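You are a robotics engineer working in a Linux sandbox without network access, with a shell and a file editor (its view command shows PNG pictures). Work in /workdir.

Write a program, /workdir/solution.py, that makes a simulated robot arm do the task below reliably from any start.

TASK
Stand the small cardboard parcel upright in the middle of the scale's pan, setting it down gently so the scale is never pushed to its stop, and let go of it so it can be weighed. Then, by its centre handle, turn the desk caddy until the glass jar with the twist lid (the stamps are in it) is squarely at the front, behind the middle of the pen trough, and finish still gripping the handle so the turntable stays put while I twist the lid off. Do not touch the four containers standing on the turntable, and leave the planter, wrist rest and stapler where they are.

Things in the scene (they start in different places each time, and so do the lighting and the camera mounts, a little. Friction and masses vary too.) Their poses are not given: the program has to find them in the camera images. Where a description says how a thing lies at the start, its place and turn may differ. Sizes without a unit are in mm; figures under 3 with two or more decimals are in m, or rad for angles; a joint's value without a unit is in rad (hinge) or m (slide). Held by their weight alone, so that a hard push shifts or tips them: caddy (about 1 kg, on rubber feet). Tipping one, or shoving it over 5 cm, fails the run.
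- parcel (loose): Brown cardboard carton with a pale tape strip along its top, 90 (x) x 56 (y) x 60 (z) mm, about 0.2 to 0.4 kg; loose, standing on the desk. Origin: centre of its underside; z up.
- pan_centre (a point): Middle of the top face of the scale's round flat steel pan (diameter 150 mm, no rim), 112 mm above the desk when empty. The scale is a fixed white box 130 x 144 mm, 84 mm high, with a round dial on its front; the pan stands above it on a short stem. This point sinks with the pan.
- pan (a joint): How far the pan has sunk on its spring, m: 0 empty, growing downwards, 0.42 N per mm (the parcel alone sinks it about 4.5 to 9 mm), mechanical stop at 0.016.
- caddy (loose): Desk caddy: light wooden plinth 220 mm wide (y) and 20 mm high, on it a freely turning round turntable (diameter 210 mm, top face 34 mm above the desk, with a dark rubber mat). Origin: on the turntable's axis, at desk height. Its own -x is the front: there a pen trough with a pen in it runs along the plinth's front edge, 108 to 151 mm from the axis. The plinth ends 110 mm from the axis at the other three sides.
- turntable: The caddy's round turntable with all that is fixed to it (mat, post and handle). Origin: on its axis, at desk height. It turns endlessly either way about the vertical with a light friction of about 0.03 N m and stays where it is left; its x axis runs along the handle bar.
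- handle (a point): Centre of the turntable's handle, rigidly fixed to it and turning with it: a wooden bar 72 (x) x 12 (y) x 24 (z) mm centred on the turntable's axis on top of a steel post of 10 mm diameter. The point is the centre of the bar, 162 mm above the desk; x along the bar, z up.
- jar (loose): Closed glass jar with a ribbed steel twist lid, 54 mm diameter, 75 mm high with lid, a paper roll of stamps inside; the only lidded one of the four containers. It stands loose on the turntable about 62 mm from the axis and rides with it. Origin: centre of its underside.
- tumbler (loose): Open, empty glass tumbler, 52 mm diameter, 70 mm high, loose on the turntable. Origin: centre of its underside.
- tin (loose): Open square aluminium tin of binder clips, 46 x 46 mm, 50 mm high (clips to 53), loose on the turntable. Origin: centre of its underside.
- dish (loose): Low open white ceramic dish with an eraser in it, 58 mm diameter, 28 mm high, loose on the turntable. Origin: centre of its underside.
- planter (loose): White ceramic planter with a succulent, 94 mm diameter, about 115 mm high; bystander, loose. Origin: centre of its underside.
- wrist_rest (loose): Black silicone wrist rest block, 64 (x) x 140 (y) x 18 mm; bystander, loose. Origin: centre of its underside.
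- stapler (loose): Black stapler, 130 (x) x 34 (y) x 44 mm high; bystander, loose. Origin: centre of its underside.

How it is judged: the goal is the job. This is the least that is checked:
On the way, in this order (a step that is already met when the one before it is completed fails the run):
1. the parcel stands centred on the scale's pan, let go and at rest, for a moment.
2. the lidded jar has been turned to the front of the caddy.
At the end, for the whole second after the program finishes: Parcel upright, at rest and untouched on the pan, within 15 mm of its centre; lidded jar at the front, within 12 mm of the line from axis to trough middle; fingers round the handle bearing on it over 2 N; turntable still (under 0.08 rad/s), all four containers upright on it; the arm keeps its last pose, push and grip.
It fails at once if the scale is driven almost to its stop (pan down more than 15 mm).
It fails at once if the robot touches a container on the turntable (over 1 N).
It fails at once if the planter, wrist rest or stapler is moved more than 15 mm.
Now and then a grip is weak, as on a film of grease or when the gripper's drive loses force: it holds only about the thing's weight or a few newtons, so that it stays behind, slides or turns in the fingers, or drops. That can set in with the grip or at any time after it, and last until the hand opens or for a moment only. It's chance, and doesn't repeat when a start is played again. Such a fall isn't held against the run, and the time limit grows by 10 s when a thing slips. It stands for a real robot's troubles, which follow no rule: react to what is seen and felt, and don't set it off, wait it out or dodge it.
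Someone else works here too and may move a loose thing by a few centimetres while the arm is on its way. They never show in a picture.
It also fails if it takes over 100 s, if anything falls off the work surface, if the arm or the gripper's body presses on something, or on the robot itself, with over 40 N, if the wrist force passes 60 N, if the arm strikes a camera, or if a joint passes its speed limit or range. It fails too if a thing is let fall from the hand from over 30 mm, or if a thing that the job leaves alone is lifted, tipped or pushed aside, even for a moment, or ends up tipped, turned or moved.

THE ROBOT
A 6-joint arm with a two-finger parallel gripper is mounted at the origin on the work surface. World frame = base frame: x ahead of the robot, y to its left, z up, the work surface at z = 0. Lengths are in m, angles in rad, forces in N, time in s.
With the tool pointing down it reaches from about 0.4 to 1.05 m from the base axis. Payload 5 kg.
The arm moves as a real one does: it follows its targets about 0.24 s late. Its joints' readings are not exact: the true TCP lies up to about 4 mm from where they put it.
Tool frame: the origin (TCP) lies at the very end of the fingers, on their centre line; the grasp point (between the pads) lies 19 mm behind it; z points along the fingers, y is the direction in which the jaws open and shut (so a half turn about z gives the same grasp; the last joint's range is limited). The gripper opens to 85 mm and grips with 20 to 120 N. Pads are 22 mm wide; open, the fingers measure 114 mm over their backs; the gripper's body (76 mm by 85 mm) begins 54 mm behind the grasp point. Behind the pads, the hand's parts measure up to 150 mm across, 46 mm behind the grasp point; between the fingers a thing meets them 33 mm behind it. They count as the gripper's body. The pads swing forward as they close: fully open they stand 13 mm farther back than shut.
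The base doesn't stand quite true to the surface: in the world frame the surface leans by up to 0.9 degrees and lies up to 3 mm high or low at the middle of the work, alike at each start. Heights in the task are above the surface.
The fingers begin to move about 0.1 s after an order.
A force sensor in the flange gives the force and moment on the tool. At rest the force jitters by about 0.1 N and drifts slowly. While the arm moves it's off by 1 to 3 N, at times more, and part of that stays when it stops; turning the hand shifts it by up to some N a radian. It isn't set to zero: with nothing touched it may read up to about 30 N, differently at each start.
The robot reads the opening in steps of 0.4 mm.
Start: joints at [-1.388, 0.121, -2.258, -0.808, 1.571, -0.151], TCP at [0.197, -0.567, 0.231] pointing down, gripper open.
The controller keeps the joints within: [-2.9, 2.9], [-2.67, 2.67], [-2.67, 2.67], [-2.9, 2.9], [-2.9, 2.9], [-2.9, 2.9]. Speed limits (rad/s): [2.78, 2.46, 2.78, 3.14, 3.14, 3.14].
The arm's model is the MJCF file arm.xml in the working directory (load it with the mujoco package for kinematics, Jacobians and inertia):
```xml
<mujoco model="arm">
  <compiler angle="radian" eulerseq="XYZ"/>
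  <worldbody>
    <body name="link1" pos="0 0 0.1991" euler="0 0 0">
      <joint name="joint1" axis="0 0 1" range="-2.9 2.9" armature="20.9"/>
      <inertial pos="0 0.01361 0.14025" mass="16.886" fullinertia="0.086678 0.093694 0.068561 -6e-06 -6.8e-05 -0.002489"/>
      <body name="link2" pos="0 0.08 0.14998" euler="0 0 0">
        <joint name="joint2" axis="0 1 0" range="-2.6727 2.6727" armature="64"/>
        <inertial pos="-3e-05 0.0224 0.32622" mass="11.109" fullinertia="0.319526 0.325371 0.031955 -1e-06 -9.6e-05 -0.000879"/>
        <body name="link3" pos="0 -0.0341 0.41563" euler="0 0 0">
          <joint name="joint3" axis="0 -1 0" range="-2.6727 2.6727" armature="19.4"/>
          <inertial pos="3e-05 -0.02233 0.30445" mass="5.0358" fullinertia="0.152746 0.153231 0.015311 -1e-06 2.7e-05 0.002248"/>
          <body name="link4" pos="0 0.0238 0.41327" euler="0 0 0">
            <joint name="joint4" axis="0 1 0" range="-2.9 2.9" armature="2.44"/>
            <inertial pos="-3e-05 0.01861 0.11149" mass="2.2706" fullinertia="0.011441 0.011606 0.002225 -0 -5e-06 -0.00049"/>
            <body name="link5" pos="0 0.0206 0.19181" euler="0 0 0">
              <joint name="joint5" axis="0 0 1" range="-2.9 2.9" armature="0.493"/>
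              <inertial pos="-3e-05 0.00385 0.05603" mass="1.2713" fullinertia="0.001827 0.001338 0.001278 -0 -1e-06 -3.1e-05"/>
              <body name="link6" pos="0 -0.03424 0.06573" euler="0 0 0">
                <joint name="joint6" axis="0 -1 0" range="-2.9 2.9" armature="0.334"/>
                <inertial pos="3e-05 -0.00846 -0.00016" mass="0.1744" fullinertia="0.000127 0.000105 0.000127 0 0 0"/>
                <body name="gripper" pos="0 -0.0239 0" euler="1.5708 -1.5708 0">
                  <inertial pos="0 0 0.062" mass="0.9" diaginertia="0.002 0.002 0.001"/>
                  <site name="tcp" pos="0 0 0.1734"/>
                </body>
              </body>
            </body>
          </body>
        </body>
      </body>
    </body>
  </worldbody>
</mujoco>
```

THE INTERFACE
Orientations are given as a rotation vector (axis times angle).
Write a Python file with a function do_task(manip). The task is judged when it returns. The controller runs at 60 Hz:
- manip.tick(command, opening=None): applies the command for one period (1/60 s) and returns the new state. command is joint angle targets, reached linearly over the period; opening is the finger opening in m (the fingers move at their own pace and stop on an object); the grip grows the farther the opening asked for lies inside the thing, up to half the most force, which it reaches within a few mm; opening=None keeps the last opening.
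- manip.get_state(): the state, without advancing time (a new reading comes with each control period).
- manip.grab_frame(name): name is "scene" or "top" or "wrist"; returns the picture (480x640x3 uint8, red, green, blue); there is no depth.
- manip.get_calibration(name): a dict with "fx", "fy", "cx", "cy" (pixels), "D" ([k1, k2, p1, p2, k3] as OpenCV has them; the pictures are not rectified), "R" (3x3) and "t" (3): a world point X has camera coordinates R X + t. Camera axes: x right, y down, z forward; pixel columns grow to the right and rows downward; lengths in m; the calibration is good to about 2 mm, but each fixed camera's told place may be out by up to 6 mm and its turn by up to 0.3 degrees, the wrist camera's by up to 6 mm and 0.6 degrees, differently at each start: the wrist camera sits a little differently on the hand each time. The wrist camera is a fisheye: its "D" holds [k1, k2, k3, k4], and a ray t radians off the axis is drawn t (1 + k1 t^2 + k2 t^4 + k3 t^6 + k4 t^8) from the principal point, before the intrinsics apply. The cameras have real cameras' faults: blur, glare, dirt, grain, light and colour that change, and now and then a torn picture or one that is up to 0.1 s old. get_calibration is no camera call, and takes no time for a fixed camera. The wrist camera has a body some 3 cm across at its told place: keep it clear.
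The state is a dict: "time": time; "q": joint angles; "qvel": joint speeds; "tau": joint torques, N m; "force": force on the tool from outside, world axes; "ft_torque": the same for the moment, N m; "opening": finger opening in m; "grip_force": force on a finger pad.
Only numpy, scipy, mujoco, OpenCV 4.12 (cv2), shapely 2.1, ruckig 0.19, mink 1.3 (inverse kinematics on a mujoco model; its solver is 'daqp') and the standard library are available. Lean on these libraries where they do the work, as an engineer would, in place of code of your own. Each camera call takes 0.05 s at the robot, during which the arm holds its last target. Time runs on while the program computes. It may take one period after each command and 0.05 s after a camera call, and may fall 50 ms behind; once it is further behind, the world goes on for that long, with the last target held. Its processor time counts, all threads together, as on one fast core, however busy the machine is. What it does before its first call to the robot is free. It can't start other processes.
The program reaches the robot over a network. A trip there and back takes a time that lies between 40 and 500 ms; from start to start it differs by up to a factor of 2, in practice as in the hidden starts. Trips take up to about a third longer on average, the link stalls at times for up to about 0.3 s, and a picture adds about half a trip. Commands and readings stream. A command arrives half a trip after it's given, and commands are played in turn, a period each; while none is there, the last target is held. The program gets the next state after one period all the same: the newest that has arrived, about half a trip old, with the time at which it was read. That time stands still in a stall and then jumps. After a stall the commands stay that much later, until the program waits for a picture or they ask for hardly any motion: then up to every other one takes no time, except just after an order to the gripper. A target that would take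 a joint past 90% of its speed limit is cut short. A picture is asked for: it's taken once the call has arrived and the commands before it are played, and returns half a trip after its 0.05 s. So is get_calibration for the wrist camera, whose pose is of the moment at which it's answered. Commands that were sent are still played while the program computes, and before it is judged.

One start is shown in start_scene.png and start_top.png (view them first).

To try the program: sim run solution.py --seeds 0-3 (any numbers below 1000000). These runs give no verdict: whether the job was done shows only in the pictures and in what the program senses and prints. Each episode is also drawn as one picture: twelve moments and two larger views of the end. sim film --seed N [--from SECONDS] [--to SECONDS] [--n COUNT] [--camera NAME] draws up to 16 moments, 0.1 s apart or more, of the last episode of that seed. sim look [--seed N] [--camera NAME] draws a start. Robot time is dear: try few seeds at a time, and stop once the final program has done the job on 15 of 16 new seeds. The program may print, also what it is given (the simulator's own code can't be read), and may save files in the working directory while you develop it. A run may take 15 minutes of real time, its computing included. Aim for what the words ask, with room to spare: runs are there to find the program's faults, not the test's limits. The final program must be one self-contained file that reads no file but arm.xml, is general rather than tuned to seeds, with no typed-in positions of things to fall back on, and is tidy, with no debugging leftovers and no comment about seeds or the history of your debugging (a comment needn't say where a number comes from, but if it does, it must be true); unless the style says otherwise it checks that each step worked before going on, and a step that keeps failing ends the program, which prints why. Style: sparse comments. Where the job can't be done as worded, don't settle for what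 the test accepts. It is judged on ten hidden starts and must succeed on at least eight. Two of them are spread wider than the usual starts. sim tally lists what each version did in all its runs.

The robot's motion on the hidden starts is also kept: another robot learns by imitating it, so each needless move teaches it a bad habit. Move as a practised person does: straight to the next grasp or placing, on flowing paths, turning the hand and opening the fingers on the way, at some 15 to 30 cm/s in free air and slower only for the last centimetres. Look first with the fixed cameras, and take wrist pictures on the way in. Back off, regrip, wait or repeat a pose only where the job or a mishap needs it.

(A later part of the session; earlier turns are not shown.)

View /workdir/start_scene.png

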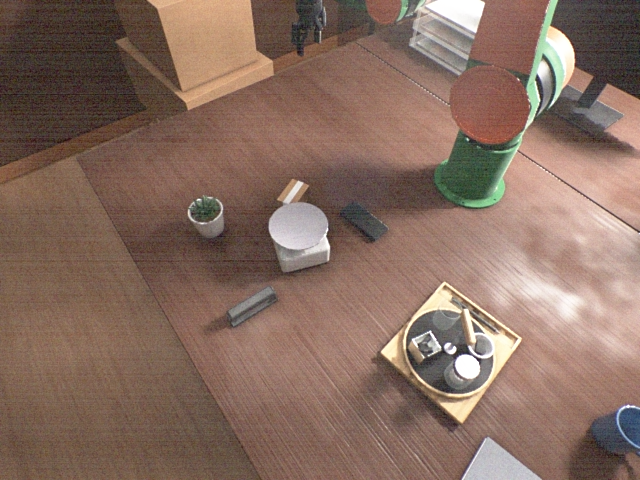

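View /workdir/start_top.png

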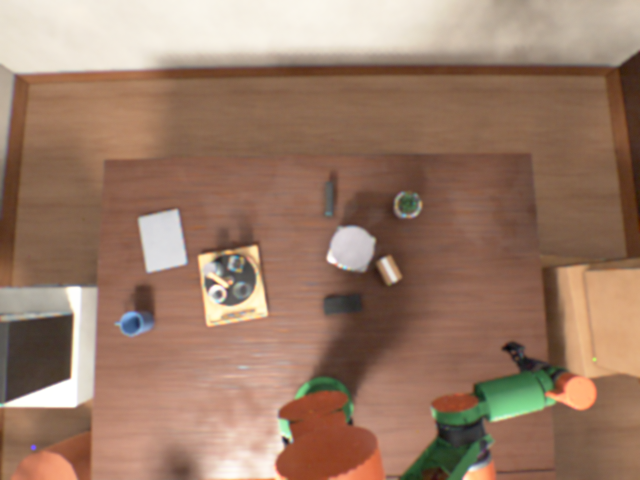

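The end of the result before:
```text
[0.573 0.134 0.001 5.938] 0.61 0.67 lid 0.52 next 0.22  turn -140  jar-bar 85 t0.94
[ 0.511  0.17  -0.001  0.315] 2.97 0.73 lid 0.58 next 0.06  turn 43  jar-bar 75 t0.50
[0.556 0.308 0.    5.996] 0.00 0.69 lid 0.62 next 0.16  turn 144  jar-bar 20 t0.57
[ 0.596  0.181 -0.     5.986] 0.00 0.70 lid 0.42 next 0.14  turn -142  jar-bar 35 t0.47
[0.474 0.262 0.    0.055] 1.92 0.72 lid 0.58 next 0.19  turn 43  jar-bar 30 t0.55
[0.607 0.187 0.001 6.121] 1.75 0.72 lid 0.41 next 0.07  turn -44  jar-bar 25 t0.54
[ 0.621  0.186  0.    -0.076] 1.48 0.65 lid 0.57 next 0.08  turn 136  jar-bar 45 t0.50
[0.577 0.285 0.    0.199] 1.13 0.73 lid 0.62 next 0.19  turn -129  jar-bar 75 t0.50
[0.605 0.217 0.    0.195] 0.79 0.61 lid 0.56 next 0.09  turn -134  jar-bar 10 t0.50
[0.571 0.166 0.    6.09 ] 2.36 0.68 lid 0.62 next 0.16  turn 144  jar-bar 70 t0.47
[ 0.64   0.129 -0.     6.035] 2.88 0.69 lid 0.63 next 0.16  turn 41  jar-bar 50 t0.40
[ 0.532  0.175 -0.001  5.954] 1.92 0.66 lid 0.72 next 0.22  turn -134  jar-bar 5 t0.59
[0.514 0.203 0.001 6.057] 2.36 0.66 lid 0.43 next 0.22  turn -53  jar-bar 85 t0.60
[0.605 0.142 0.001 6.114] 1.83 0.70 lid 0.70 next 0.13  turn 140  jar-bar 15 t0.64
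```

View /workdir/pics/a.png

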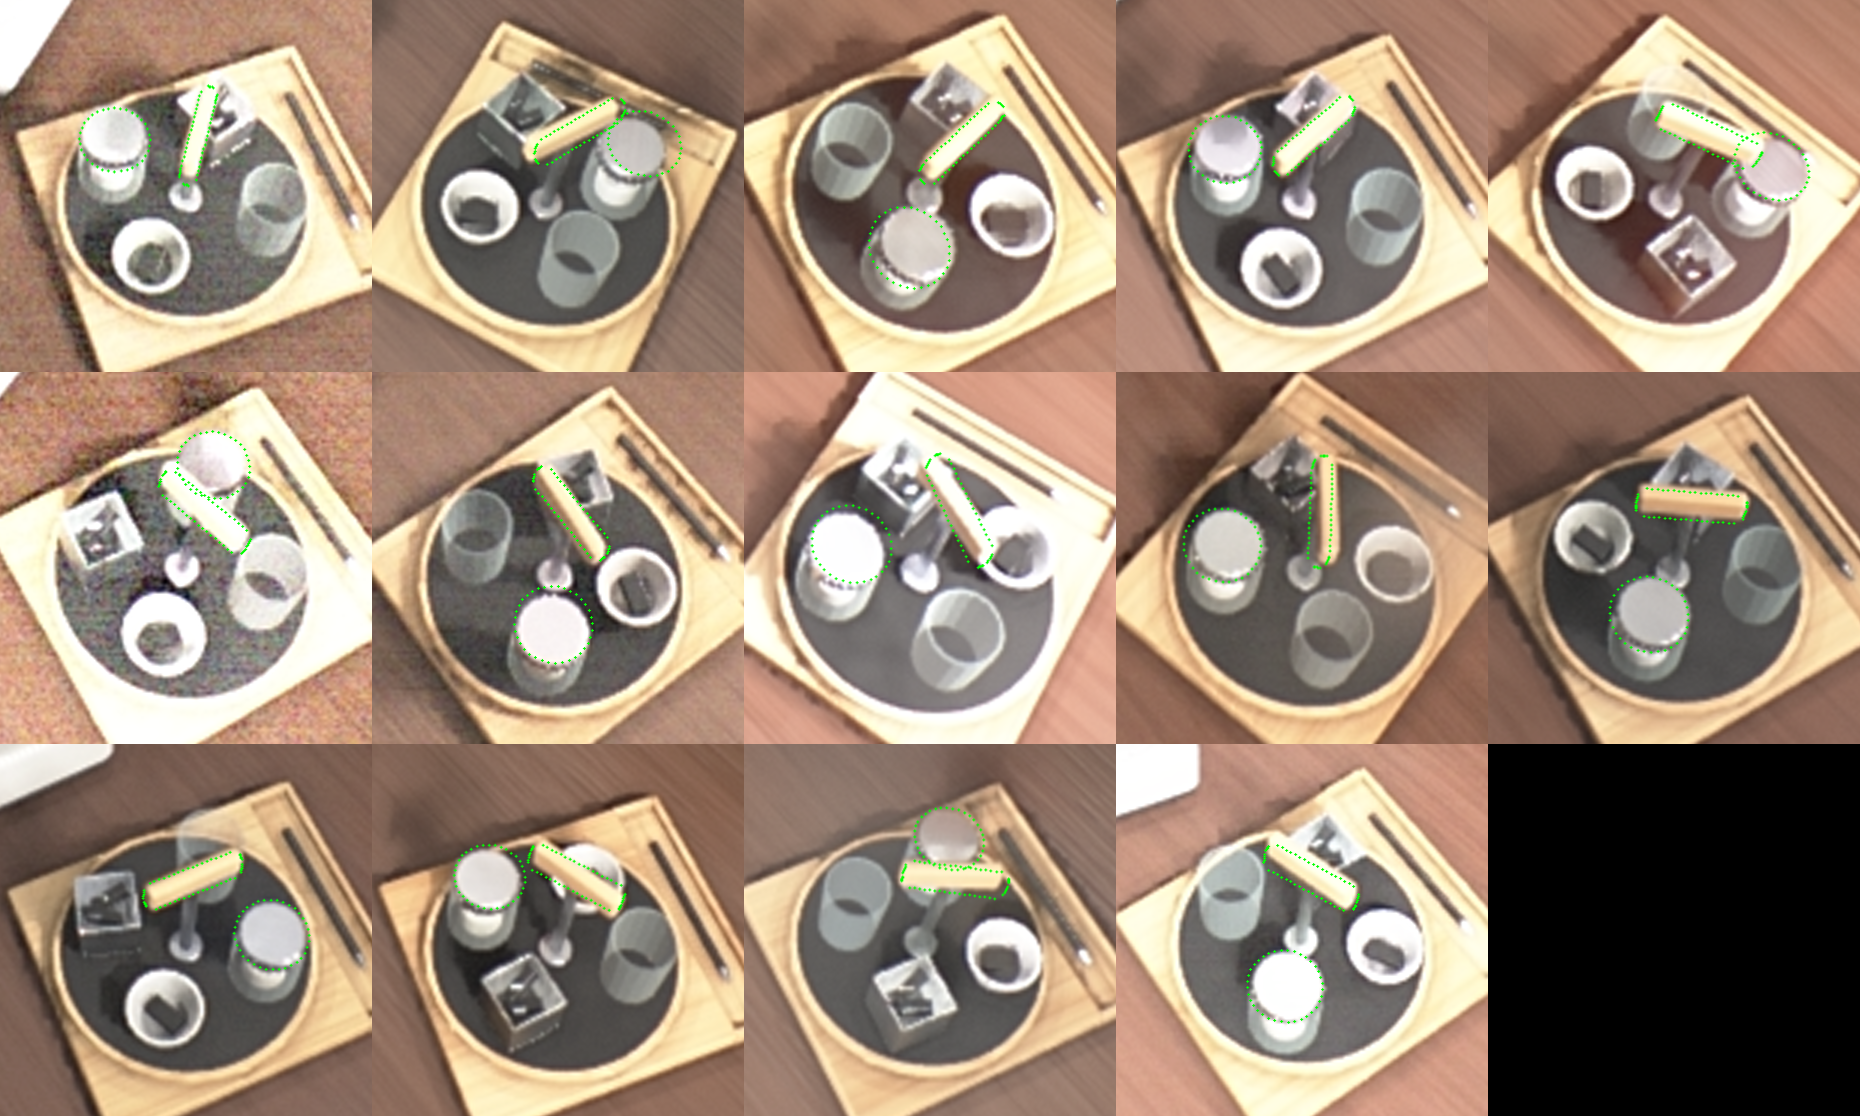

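```bash
cd /workdir; cat >> solution.py <<'E'


def inspect_caddy(view, plinth, bar_yaw, lid_prior):
    """From a wrist picture: the bar's pose, the bearing of the front and the jar's bearing, or None."""
    start, _ = search([view], CADDY, 0.027, plinth[3] + np.arange(-4, 5) * 0.13, plinth[:2], (0.08, 0.08), 0.005)
    plinth, plinth_found = fit_pose(view, CADDY, start, (0.01, 0.01, 0.005, 0.1), reaches=(8, 5, 3, 2, 2))
    poses = [np.append(plinth[:3], bar_yaw + turn) for turn in np.arange(-15, 15) * np.pi / 30]
    bar = max(poses, key=lambda pose: edge_score(view, posed(bar_outline(view, pose), pose), 4))
    for reaches in ((5, 3), (2, 2)):
        bar, bar_found = fit_pose(view, bar_outline(view, bar), bar, (0.003, 0.003, 0.0003, 0.1), reaches=reaches)
    view.block(posed(bar_outline(view, bar), bar)[:, :3])
    scores = lid_scores(view, plinth[:3], bar[3] + BEARINGS)
    k = np.argmax(scores + 0.7 * lid_prior)
    jar, lid_found = fit_jar(view, plinth, bar[3] + BEARINGS[k])
    print("caddy", plinth, plinth_found, bar, bar_found, scores[k], lid_prior[k], jar - bar[3] - BEARINGS[k], lid_found)  #DBG
    if plinth_found < 0.45 or bar_found < 0.3 or scores[k] + lid_prior[k] < 0.25:
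        return None
    return plinth, bar, jar if lid_found > 0.4 else bar[3] + BEARINGS[k]


def fit_jar(view, plinth, bearing):
    start = np.append(plinth[:3] + turned(bearing)[:, 0] * JAR_RING, 0)
    lid, found = fit_pose(view, LID_RIM, start, (0.005, 0.005, 0.001, 1e-6))
    return bearing + wrap(np.arctan2(lid[1] - plinth[1], lid[0] - plinth[0]) - bearing), found


# ---------------------------------------------------------------- robot

def trajectory(waypoints, speed=0.28, turn_rate=2.0, accel=0.9, landing=(0.0, 1.0), rounding=0.08):
    """Poses, one per period, along the waypoints with rounded corners; landing is (last distance, its speed)."""
    scale = np.array([1, 1, 1, speed / turn_rate, 0.25])
    corners = np.array(waypoints, float) * scale
    path, u = [corners[:1]], np.linspace(0, 1, 24)[:, None]
    for a, b, c in zip(corners, corners[1:], corners[2:]):
        entry, leave = (b + (n - b) * min(0.9 if len(corners) == 3 else 0.5, rounding / (np.linalg.norm(n - b) + 1e-9))
                        for n in (a, c))
        path.append((1 - u) ** 2 * entry + 2 * u * (1 - u) * b + u ** 2 * leave)
    path = np.vstack([*path, corners[-1:]])
    arc = np.append(0, np.cumsum(np.linalg.norm(np.diff(path, axis=0), axis=1)))
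    v, along = 0.0, [0.0]
    while along[-1] < arc[-1]:
        left = arc[-1] - along[-1]
        v = min(v + accel * DT, speed, np.sqrt(2 * accel * left),
                np.sqrt(landing[1] ** 2 + 2 * accel * max(left - landing[0], 0)))
        along.append(along[-1] + max(v, 0.002) * DT)
    poses = np.pad(np.column_stack([np.interp(along, arc, c) for c in path.T]) / scale, ((9, 9), (0, 0)), "edge")
    window = np.hanning(11) / np.hanning(11).sum()
    return np.column_stack([np.convolve(c, window, "valid") for c in poses.T])


class Robot:
    """Streams hand poses (x, y, z, yaw, pitch); at zero pitch the tool points down."""

    def __init__(self, manip):
        self.manip = manip
        self.model = mujoco.MjModel.from_xml_path("arm.xml")
        self.data = mujoco.MjData(self.model)
        self.state = manip.get_state()
        self.q = np.array(self.state["q"])
        self.pose = np.array([*self.forward(self.q)[0], self.q[0] - self.q[5], 0])
        self.opening = OPEN
        self.cal = {name: manip.get_calibration(name) for name in ("scene", "top", "wrist")}
        position, R = self.hand()
        wrist = self.cal["wrist"]
        self.mount = wrist["R"] @ R, (-wrist["R"].T @ wrist["t"] - position) @ R

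    def forward(self, q):
        self.data.qpos[:] = q
        mujoco.mj_kinematics(self.model, self.data)
        return self.data.site_xpos[0].copy(), self.data.site_xmat[0].reshape(3, 3).copy()

    def hand(self):
        return self.forward(self.state["q"])

    def tick(self, pose=None):
        if pose is not None:
            self.pose = np.array(pose)
            goal, jac = turned(*pose[3:]) * [1, -1, -1], np.zeros((6, 6))
            for _ in range(2):
                position, R = self.forward(self.q)
                mujoco.mj_comPos(self.model, self.data)
                mujoco.mj_jacSite(self.model, self.data, jac[:3], jac[3:], 0)
                self.q = self.q + np.linalg.solve(jac, np.append(pose[:3] - position, cv2.Rodrigues(goal @ R.T)[0]))
        self.state = self.manip.tick(self.q, self.opening)

    def wait(self, seconds, until=lambda: False):
        for _ in range(round(seconds / DT)):
            if until():
                return True
            self.tick()
        return False

    def settle(self, tolerance=0.0015):
        self.wait(1.2, lambda: np.linalg.norm(self.hand()[0] - self.pose[:3]) < tolerance
                  and abs(self.state["q"][5] - self.q[5]) < 0.01)

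    def move(self, *waypoints, stop_if=lambda: False, **options):
        """Returns False if stop_if made it brake on the way."""
        poses = trajectory([self.pose, *waypoints], **options)
        for k, pose in enumerate(poses):
            if stop_if():
                for index in k - 1 + np.cumsum(np.linspace(1, 0, 15)):
                    self.tick(np.array([np.interp(index, np.arange(len(poses)), c) for c in poses.T]))
                return False
            self.tick(pose)
        return True

    def lift_force(self, samples=5):
        readings = []
        for _ in range(samples):
            self.tick()
            readings.append(self.state["force"][2])
        return np.mean(readings)

    def look(self, name):
        view = View(self.manip.grab_frame(name), self.cal[name])
        self.state = self.manip.get_state()
        if name == "wrist":
            half = self.state["opening"] / 2
            tip = -0.012 * (2 * half / OPEN) ** 2
            view.place(*self.mount)
            view.block(grid([0.012, 0.04], [-0.04, 0.04], [-0.085, -0.14]))
            for side in (-1, 1):
                view.block(grid([-0.011, 0.011], side * np.array([half, half + 0.012]), [tip, tip - 0.04]))
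                view.block(grid([-0.018, 0.018], side * np.array([half - 0.008, half + 0.033]), [tip - 0.045, -0.12]))
            position, R = self.hand()
            view.place(self.mount[0] @ R.T, position + R @ self.mount[1])
        return view

    def calibrate_wrist(self):
        """Corrects the camera's place on the hand from where the open fingers show in its picture."""
        R, eye = self.mount
        for _ in range(3):
            view = View(self.manip.grab_frame("wrist"), self.cal["wrist"])

            def model(x):
                return view.place(Rotation.from_rotvec(x[3:]).as_matrix() @ R, eye + x[:3]), HAND

            start = max(grid(*[np.arange(-0.006, 0.007, 0.002)] * 3),
                        key=lambda shift: edge_score(view.place(R, eye + shift), HAND[::3]))
            x, found = fit(model, [*start, 0, 0, 0], [0.004] * 3 + [0.003] * 3, (4, 3, 2, 2))
            print("mount", x, found)  #DBG
            if found > 0.5:
                self.mount = model(x)[0].R, eye + x[:3]
                return
        raise Failure("the wrist camera does not show the fingers")


# ---------------------------------------------------------------- job

def wrist_angle(xy, yaw):
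    """The last joint's angle with the tool pointing down over xy."""
    return np.arctan2(xy[1], xy[0]) - np.arcsin(0.0323 / np.hypot(*xy[:2])) - yaw


def nearest_yaw(xy, yaw, current):
    """Of the two ways to take hold along yaw, the nearer one that leaves the last joint some room."""
    options = current + wrap(yaw - current, np.pi) + np.array([0, np.pi, -np.pi])
    return min((y for y in options if abs(wrist_angle(xy, y)) < 2.0), key=lambda y: abs(y - current))


def plan_turn(xy, bar_yaw, turn, current):
    """The hand's yaw for taking hold of the bar, and as much of the turn as the last joint then allows."""
    plans = []
    for yaw in current + wrap(bar_yaw - current, np.pi) + np.arange(-2, 3) * np.pi:
        start = wrist_angle(xy, yaw)
        if abs(start) < WRIST_RANGE:
            for full in (turn, turn - np.copysign(2 * np.pi, turn)):
                part = start - np.clip(start - full, -WRIST_RANGE, WRIST_RANGE)
                cost = 10 * (abs(part - full) > 0.02) + 2 * abs(full) + abs(part - full) + 0.6 * abs(yaw - current)
                plans.append((cost, yaw, part))
    return min(plans)[1:]


class Job:
    def __init__(self, manip):
        self.robot = robot = Robot(manip)
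        robot.calibrate_wrist()
        for _ in range(3):
            views = [robot.look("scene"), robot.look("top")]
            self.parcel, parcel_score = find_parcel(views, DESK_CENTRE, DESK_REACH)
            self.pan, pan_score = search(views, PAN_RIM, PAN_Z, [0], DESK_CENTRE, DESK_REACH, 0.004)
            self.plinth, self.bar_yaw, self.lid, caddy_score = survey_caddy(views, DESK_CENTRE, DESK_REACH)
            print("survey", self.parcel, parcel_score, self.pan, pan_score, self.plinth, caddy_score, self.lid.max())  #DBG
            if min(parcel_score, pan_score, caddy_score) > 0.35 and self.lid.max() > 0.15:
                self.jar = self.bar_yaw + BEARINGS[self.lid.argmax()]
                return
        raise Failure("the parcel, the pan or the caddy cannot be made out")

    def hover(self, target, clear):
        """Goes to target, staying at or above the height clear while it travels."""
        robot = self.robot
        waypoints = [target]
        if np.linalg.norm(target[:2] - robot.pose[:2]) > 0.06:
            if target[2] < clear:
                waypoints.insert(0, [*target[:2], clear, *target[3:]])
            if robot.pose[2] < clear - 0.01:
                waypoints.insert(0, [*robot.pose[:2], clear, *robot.pose[3:]])
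        robot.move(*waypoints)

    def relocate_parcel(self):
        robot = self.robot
        robot.opening = OPEN
        robot.move([*robot.pose[:2], max(robot.pose[2], 0.22), robot.pose[3], 0])
        robot.wait(0.3)
        views = [robot.look(name) for name in ("scene", "top", "wrist")]
        places = [find_parcel(views, robot.pose[:2], (0.3, 0.3)),
                  find_parcel(views, self.pan[:2], (0.08, 0.08), PAN_Z - 0.007)]
        print("relocate", places)  #DBG
        self.parcel = max(places, key=lambda place: place[1])[0]

    def pick_parcel(self):
        robot, floor = self.robot, self.parcel[2]
        yaw = nearest_yaw(self.parcel, self.parcel[3], robot.pose[3])
        self.hover(np.array([*self.parcel[:2], floor + 0.085, yaw, 0]), floor + 0.16)
        robot.wait(0.35)
        for _ in range(2):
            view = robot.look("wrist")
            parcel, found = fit_parcel(view, find_parcel([view], self.parcel[:2], (0.07, 0.07), floor)[0])
            print("parcel", parcel, found)  #DBG
            if found > 0.45:
                break
        else:
            return "no upright parcel shows under the hand"
        self.parcel = parcel
        self.empty_force = robot.lift_force(3)
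        grasp = np.array([*parcel[:2], parcel[2] + GRASP_Z, yaw + wrap(parcel[3] - yaw, np.pi), 0])
        off = np.linalg.norm(grasp[:2] - robot.pose[:2]) + 0.045 * abs(grasp[3] - yaw)
        above = [[*grasp[:2], parcel[2] + 0.075, *grasp[3:]]] if off > 0.008 else []
        robot.move(*above, grasp, landing=(0.012, 0.07), rounding=0.02)
        robot.wait(0.1)
        robot.opening = 2 * HY - 0.002
        robot.wait(1.3, lambda: robot.state["opening"] < 2 * HY + 0.001 and robot.state["grip_force"] > 3)
        if abs(robot.state["opening"] - 2 * HY) > 0.004:
            return "the fingers did not close on the parcel"
        robot.opening = 2 * HY - 0.012
        return None

    def place_parcel(self):
        robot = self.robot

        def lost():
            return robot.state["opening"] < 2 * HY - 0.006

        yaw, height = robot.pose[3], PAN_Z + GRASP_Z + 0.028
        if not robot.move([*robot.pose[:2], height, yaw, 0], [*self.pan[:2], height, yaw, 0],
                          rounding=0.07, stop_if=lost) or robot.wait(0.35, lost):
            return "the parcel slipped out of the fingers"
        for _ in range(3):
            view = robot.look("wrist")
            if lost():
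                return "the parcel slipped out of the fingers"
            hand = robot.hand()[0]
            held, held_found = fit_held_parcel(view, np.array([*hand - [0, 0, GRASP_Z], yaw]))
            view.block(posed(parcel_outline(view, held), held)[:, :3])
            start, _ = search([view], PAN_RIM, PAN_Z, [0], self.pan[:2], (0.025, 0.025), 0.002)
            pan, pan_found = fit_pose(view, PAN_RIM, start, (0.01, 0.01, 0.004, 1e-6))
            print("held", held[:3] - hand, held[3:] - [yaw, 0], held_found, "pan", pan, pan_found)  #DBG
            if held_found > 0.35 and pan_found > 0.35:
                break
        else:
            raise Failure("the parcel and the pan do not show in the wrist picture")
        self.pan = pan
        hanging = robot.lift_force(3)
        sink = np.clip((self.empty_force - hanging) / PAN_SPRING, 0.0055, 0.008)
        pitch = -held[4] if abs(held[4]) > 0.04 else 0.0
        offset = turned(yaw, pitch) @ turned(yaw).T @ (held[:3] - hand)
        touch = np.array([*pan[:3] + [0, 0, PAN_Z] - offset, yaw, pitch])
        down = np.array([0, 0, -1.0, 0, 0])
        if not robot.move(touch - 0.015 * down, touch + (sink - 0.001) * down, landing=(0.012, 0.04), stop_if=lost):
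            return "the parcel slipped out of the fingers"
        for _ in range(6):
            robot.settle(0.001)
            short = sink - (robot.lift_force() - hanging) / PAN_SPRING
            print("sink", sink, "short", short, robot.state["time"])  #DBG
            if abs(short) < 0.0022 or lost():
                break
            robot.move(robot.pose + np.clip(short, -0.005, 0.005) * down, speed=0.03)
        else:
            raise Failure("the pan does not take the parcel's weight")
        robot.opening = OPEN
        robot.wait(0.2)
        return None

    def parcel_on_pan(self):
        for name in ("scene", "top", "scene"):
            view = self.robot.look(name)
            floor = PAN_Z - 0.007
            parcel, found = fit_parcel(view, find_parcel([view], self.pan[:2], (0.05, 0.05), floor)[0],
                                       (0.01, 0.01, 0.001, 0.1))
            view.block(posed(parcel_outline(view, parcel), parcel)[:, :3])
            start, _ = search([view], PAN_RIM, floor, [0], self.pan[:2], (0.02, 0.02), 0.002)
            pan, _ = fit_pose(view, PAN_RIM, start + [0, 0, floor - PAN_Z, 0], (0.01, 0.01, 0.001, 1e-6))
            print("check", name, parcel[:2] - pan[:2], found)  #DBG
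            if found > 0.25 and np.linalg.norm(parcel[:2] - pan[:2]) < 0.011:
                return True
        return False

    def go_over_handle(self):
        robot = self.robot
        robot.opening = OPEN
        yaw, _ = plan_turn(self.plinth, self.bar_yaw, wrap(self.plinth[3] + np.pi - self.jar), robot.pose[3])
        target = np.array([*self.plinth[:2], 0.2, yaw, 0])
        if robot.pose[2] < 0.19:
            robot.move([*robot.pose[:2], 0.225, *robot.pose[3:]], target, rounding=0.035)
        else:
            robot.move(target)

    def weigh(self):
        for _ in range(4):
            trouble = self.pick_parcel() or self.place_parcel()
            if not trouble:
                self.go_over_handle()
                if self.parcel_on_pan():
                    return
                trouble = "the parcel does not stand in the middle of the pan"
            print(trouble)
            self.relocate_parcel()
        raise Failure(trouble)

    def turn_caddy(self):
        robot = self.robot
        for _ in range(2):
            seen = inspect_caddy(robot.look("wrist"), self.plinth, self.bar_yaw, self.lid)
            if seen:
                break
        else:
            return "the caddy does not show under the hand"
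        self.plinth, bar, self.jar = seen
        self.bar_yaw = bar[3]
        yaw, turn = plan_turn(bar, bar[3], wrap(self.plinth[3] + np.pi - self.jar), robot.pose[3])
        grasp = np.array([*bar[:2], bar[2] + BAR_LOW[2] - 0.003, yaw, 0])
        off = np.linalg.norm(grasp[:2] - robot.pose[:2]) + 0.036 * abs(yaw - robot.pose[3])
        above = [[*grasp[:2], 0.19, yaw, 0]] if off > 0.01 else []
        robot.opening = 0.045 if off < 0.02 else 0.06
        robot.move(*above, grasp, landing=(0.01, 0.07), rounding=0.02)
        robot.opening = 0.024
        robot.settle()
        robot.opening = 0.010
        robot.wait(1.0, lambda: robot.state["grip_force"] > 5)
        print("grip", robot.state["opening"], robot.state["grip_force"], "turn", turn, robot.state["time"])  #DBG
        robot.move(grasp + [0, 0, 0, turn, 0], speed=0.25, turn_rate=1.3, accel=0.45)
        self.bar_yaw, self.jar = self.bar_yaw + turn, self.jar + turn
        robot.wait(0.4)
        view = robot.look("wrist")
        plinth, found = fit_pose(view, CADDY, self.plinth, (0.005, 0.005, 0.003, 0.05))
        jar, lid_found = fit_jar(view, plinth, self.jar)
        error = wrap(plinth[3] + np.pi - jar)
        print("end", plinth - self.plinth, found, error, lid_found, robot.state["opening"], robot.state["grip_force"])  #DBG
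        robot.wait(0.5)  #DBG
        robot.look("scene")  #DBG
        return None

    def present_jar(self):
        for _ in range(4):
            trouble = self.turn_caddy()
            if not trouble:
                return
            print(trouble)
            self.go_over_handle()
            self.robot.wait(0.35)
        raise Failure(trouble)


def do_task(manip):
    np.set_printoptions(precision=4, suppress=True, legacy="1.25")  #DBG
    try:
        job = Job(manip)
        job.weigh()
        job.present_jar()
        print("done")
    except Failure as failure:
        print("stopped:", failure)
E
cat > dev/go.sh <<'E'
#!/bin/bash
# usage: go.sh tag seeds [extra file]
(cat solution.py; echo "TAG='$1'"; [ -n "$3" ] && cat $3; cat dev/rec.py) > dev/run.py; sim run dev/run.py --seeds $2
E
chmod +x dev/go.sh
python - <<'E'
import sys;sys.path.insert(0,'.')
import mujoco,numpy as np
m=mujoco.MjModel.from_xml_path('arm.xml');d=mujoco.MjData(m);d.qpos[:]=[0,0.121,-2.258,-0.763,1.571,0];mujoco.mj_kinematics(m,d);print(d.site_xpos)
E
dev/go.sh a 0-2
```

```text
[[0.58246887 0.0903478  0.21991601]]
seed 0: ran (22.02 s, 0.65 s of it while the program computed)
  peaks (forces smoothed over 0.04 s; joint_speed as a share of its limit): {'wrist_N': 46.49, 'joint_speed': 0.41}
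  printed:
    mount [ 0.005  -0.0023 -0.0006  0.0003 -0.0018 -0.0023] 0.90625
    survey [ 0.476  -0.286   0.      2.4435] 0.6965143927212419 [ 0.592 -0.126  0.     0.   ] 0.6498023986816406 [0.573  0.1335 0.0005 5.9375] 0.6701935177757626 0.48728044018722283
    parcel [ 0.48   -0.2911 -0.0031  2.3921] 0.801980198019802
    held [-0.0051  0.0036 -0.0325] [-0.0019 -0.0049] 0.6078431372549019 pan [ 0.5962 -0.13   -0.0042 -0.    ] 0.9512195121951219
    sink 0.00667846678824635 short 0.0053680919510502145 10.2
    sink 0.00667846678824635 short 0.0016966876598631516 11.0667
    check scene [0.004  0.0009] 0.6782178217821783
    caddy [ 0.5732  0.1331 -0.0006  5.9462] 0.8375634517766497 [ 0.5742  0.1314 -0.0005  0.597 ] 0.7946428571428571 0.4568618220639316 0.38843826167596585 0.006690566648939189 0.4166666666666667
    grip 0.011130000000000001 45.77035367488861 turn -2.51143500690286 16.2833
    end [ 0.0018 -0.0016 -0.0006 -0.0076] 0.9451219512195121 0.030821510099659832 0.5 0.011130000000000001 53.745827078819275
    done
    data/a_1799218548194.pkl
seed 1: ran (33.21 s, 0.83 s of it while the program computed)
  peaks (forces smoothed over 0.04 s; joint_speed as a share of its limit): {'wrist_N': 44.87, 'joint_speed': 0.41}
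  printed:
    mount [ 0.0043  0.0038 -0.0014  0.0007 -0.0008 -0.0015] 0.94375
    survey [ 0.428  -0.31    0.      1.2217] 0.7676364964452284 [ 0.628 -0.094  0.     0.   ] 0.6532779693603515 [ 0.511   0.1703 -0.0008  0.3147] 0.7306970505487351 0.5802925603741944
    parcel [ 0.424  -0.3266 -0.0025  1.2093] 0.8415841584158416
    the parcel slipped out of the fingers
    relocate [(array([ 0.4292, -0.3191,  0.    ,  1.2217]), 0.6231138623993973), (array([ 0.612 , -0.042 ,  0.105 ,  0.1745]), 0.1714166662883023)]
    parcel [ 0.4238 -0.3261 -0.0033  1.2078] 0.7920792079207921
    the parcel slipped out of the fingers
    relocate [(array([ 0.4282, -0.3214,  0.    ,  1.2217]), 0.5351547893436476), (array([ 0.612 , -0.042 ,  0.105 ,  0.1745]), 0.17161437874951638)]
    parcel [ 0.4234 -0.3258 -0.0034  1.2069] 0.7871287128712872
    held [ 0.0005  0.0028 -0.0316] [0.0013 0.0103] 0.6574074074074074 pan [ 0.6194 -0.1035 -0.005  -0.    ] 0.9634146341463414
    sink 0.0055 short 0.004648195721530004 22.9333
    sink 0.0055 short 7.503774385549458e-06 23.6917
    check scene [-0.0116 -0.0108] 0.9356435643564357
    check top [ 0.0032 -0.0029] 0.5681818181818182
    caddy [ 0.512   0.1642 -0.0006  0.3134] 0.9179487179487179 [ 0.5122  0.1628 -0.0007  2.8954] 0.9910714285714286 0.4720174409987704 0.5802925603741944 0.0033528608547435113 0.5
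    grip 0.011130000000000001 50.553932189941406 turn 0.7307647583321284 28.9417
    end [-0.0001  0.0002  0.0005  0.0025] 0.8653846153846154 0.0024652986376265673 0.0 0.011130000000000001 52.20942199230194
    done
    data/a_1799218626294.pkl
seed 2: ran (22.16 s, 0.62 s of it while the program computed)
  peaks (forces smoothed over 0.04 s; joint_speed as a share of its limit): {'wrist_N': 21.85, 'joint_speed': 0.41}; upsets: ['parcel was moved 19 mm at 3.2 s']
  printed:
    mount [ 0.0067 -0.0005 -0.0033  0.0004  0.0017  0.0022] 0.95625
    survey [ 0.46   -0.502   0.      0.1745] 0.6146922275937837 [ 0.604 -0.15   0.     0.   ] 0.6407594680786133 [0.5564 0.3084 0.0004 5.9955] 0.6911375863211495 0.6151869944997513
    parcel [ 0.4711 -0.5244 -0.0059  0.157 ] 0.8366336633663366
    held [ 0.0001 -0.0005 -0.02  ] [0.0005 0.0189] 0.5769230769230769 pan [ 0.604  -0.1545 -0.0058 -0.    ] 0.8987341772151899
    sink 0.008 short -0.005514961222234403 10.4
    sink 0.008 short -0.0013660237916925718 11.2167
    check scene [-0.0009  0.005 ] 0.7326732673267327
    caddy [0.5537 0.3014 0.0007 5.9914] 0.93717277486911 [0.5535 0.3009 0.0008 0.0067] 0.8214285714285714 0.3553168800979389 0.60019860348264 -0.0075040761411035994 0.5277777777777778
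    grip 0.011501 31.414968967437744 turn 2.4142775758023376 16.6083
    end [0.     0.0016 0.0002 0.0084] 0.9590643274853801 -7.972052770988114e-05 0.3888888888888889 0.011130000000000001 52.81779885292053
    done
    data/a_1799218549530.pkl
seed 0 drawn, picture: /workdir/pics/film_20_0.png
seed 1 drawn, picture: /workdir/pics/film_20_1.png
seed 2 drawn, picture: /workdir/pics/film_20_2.png
3 run
```

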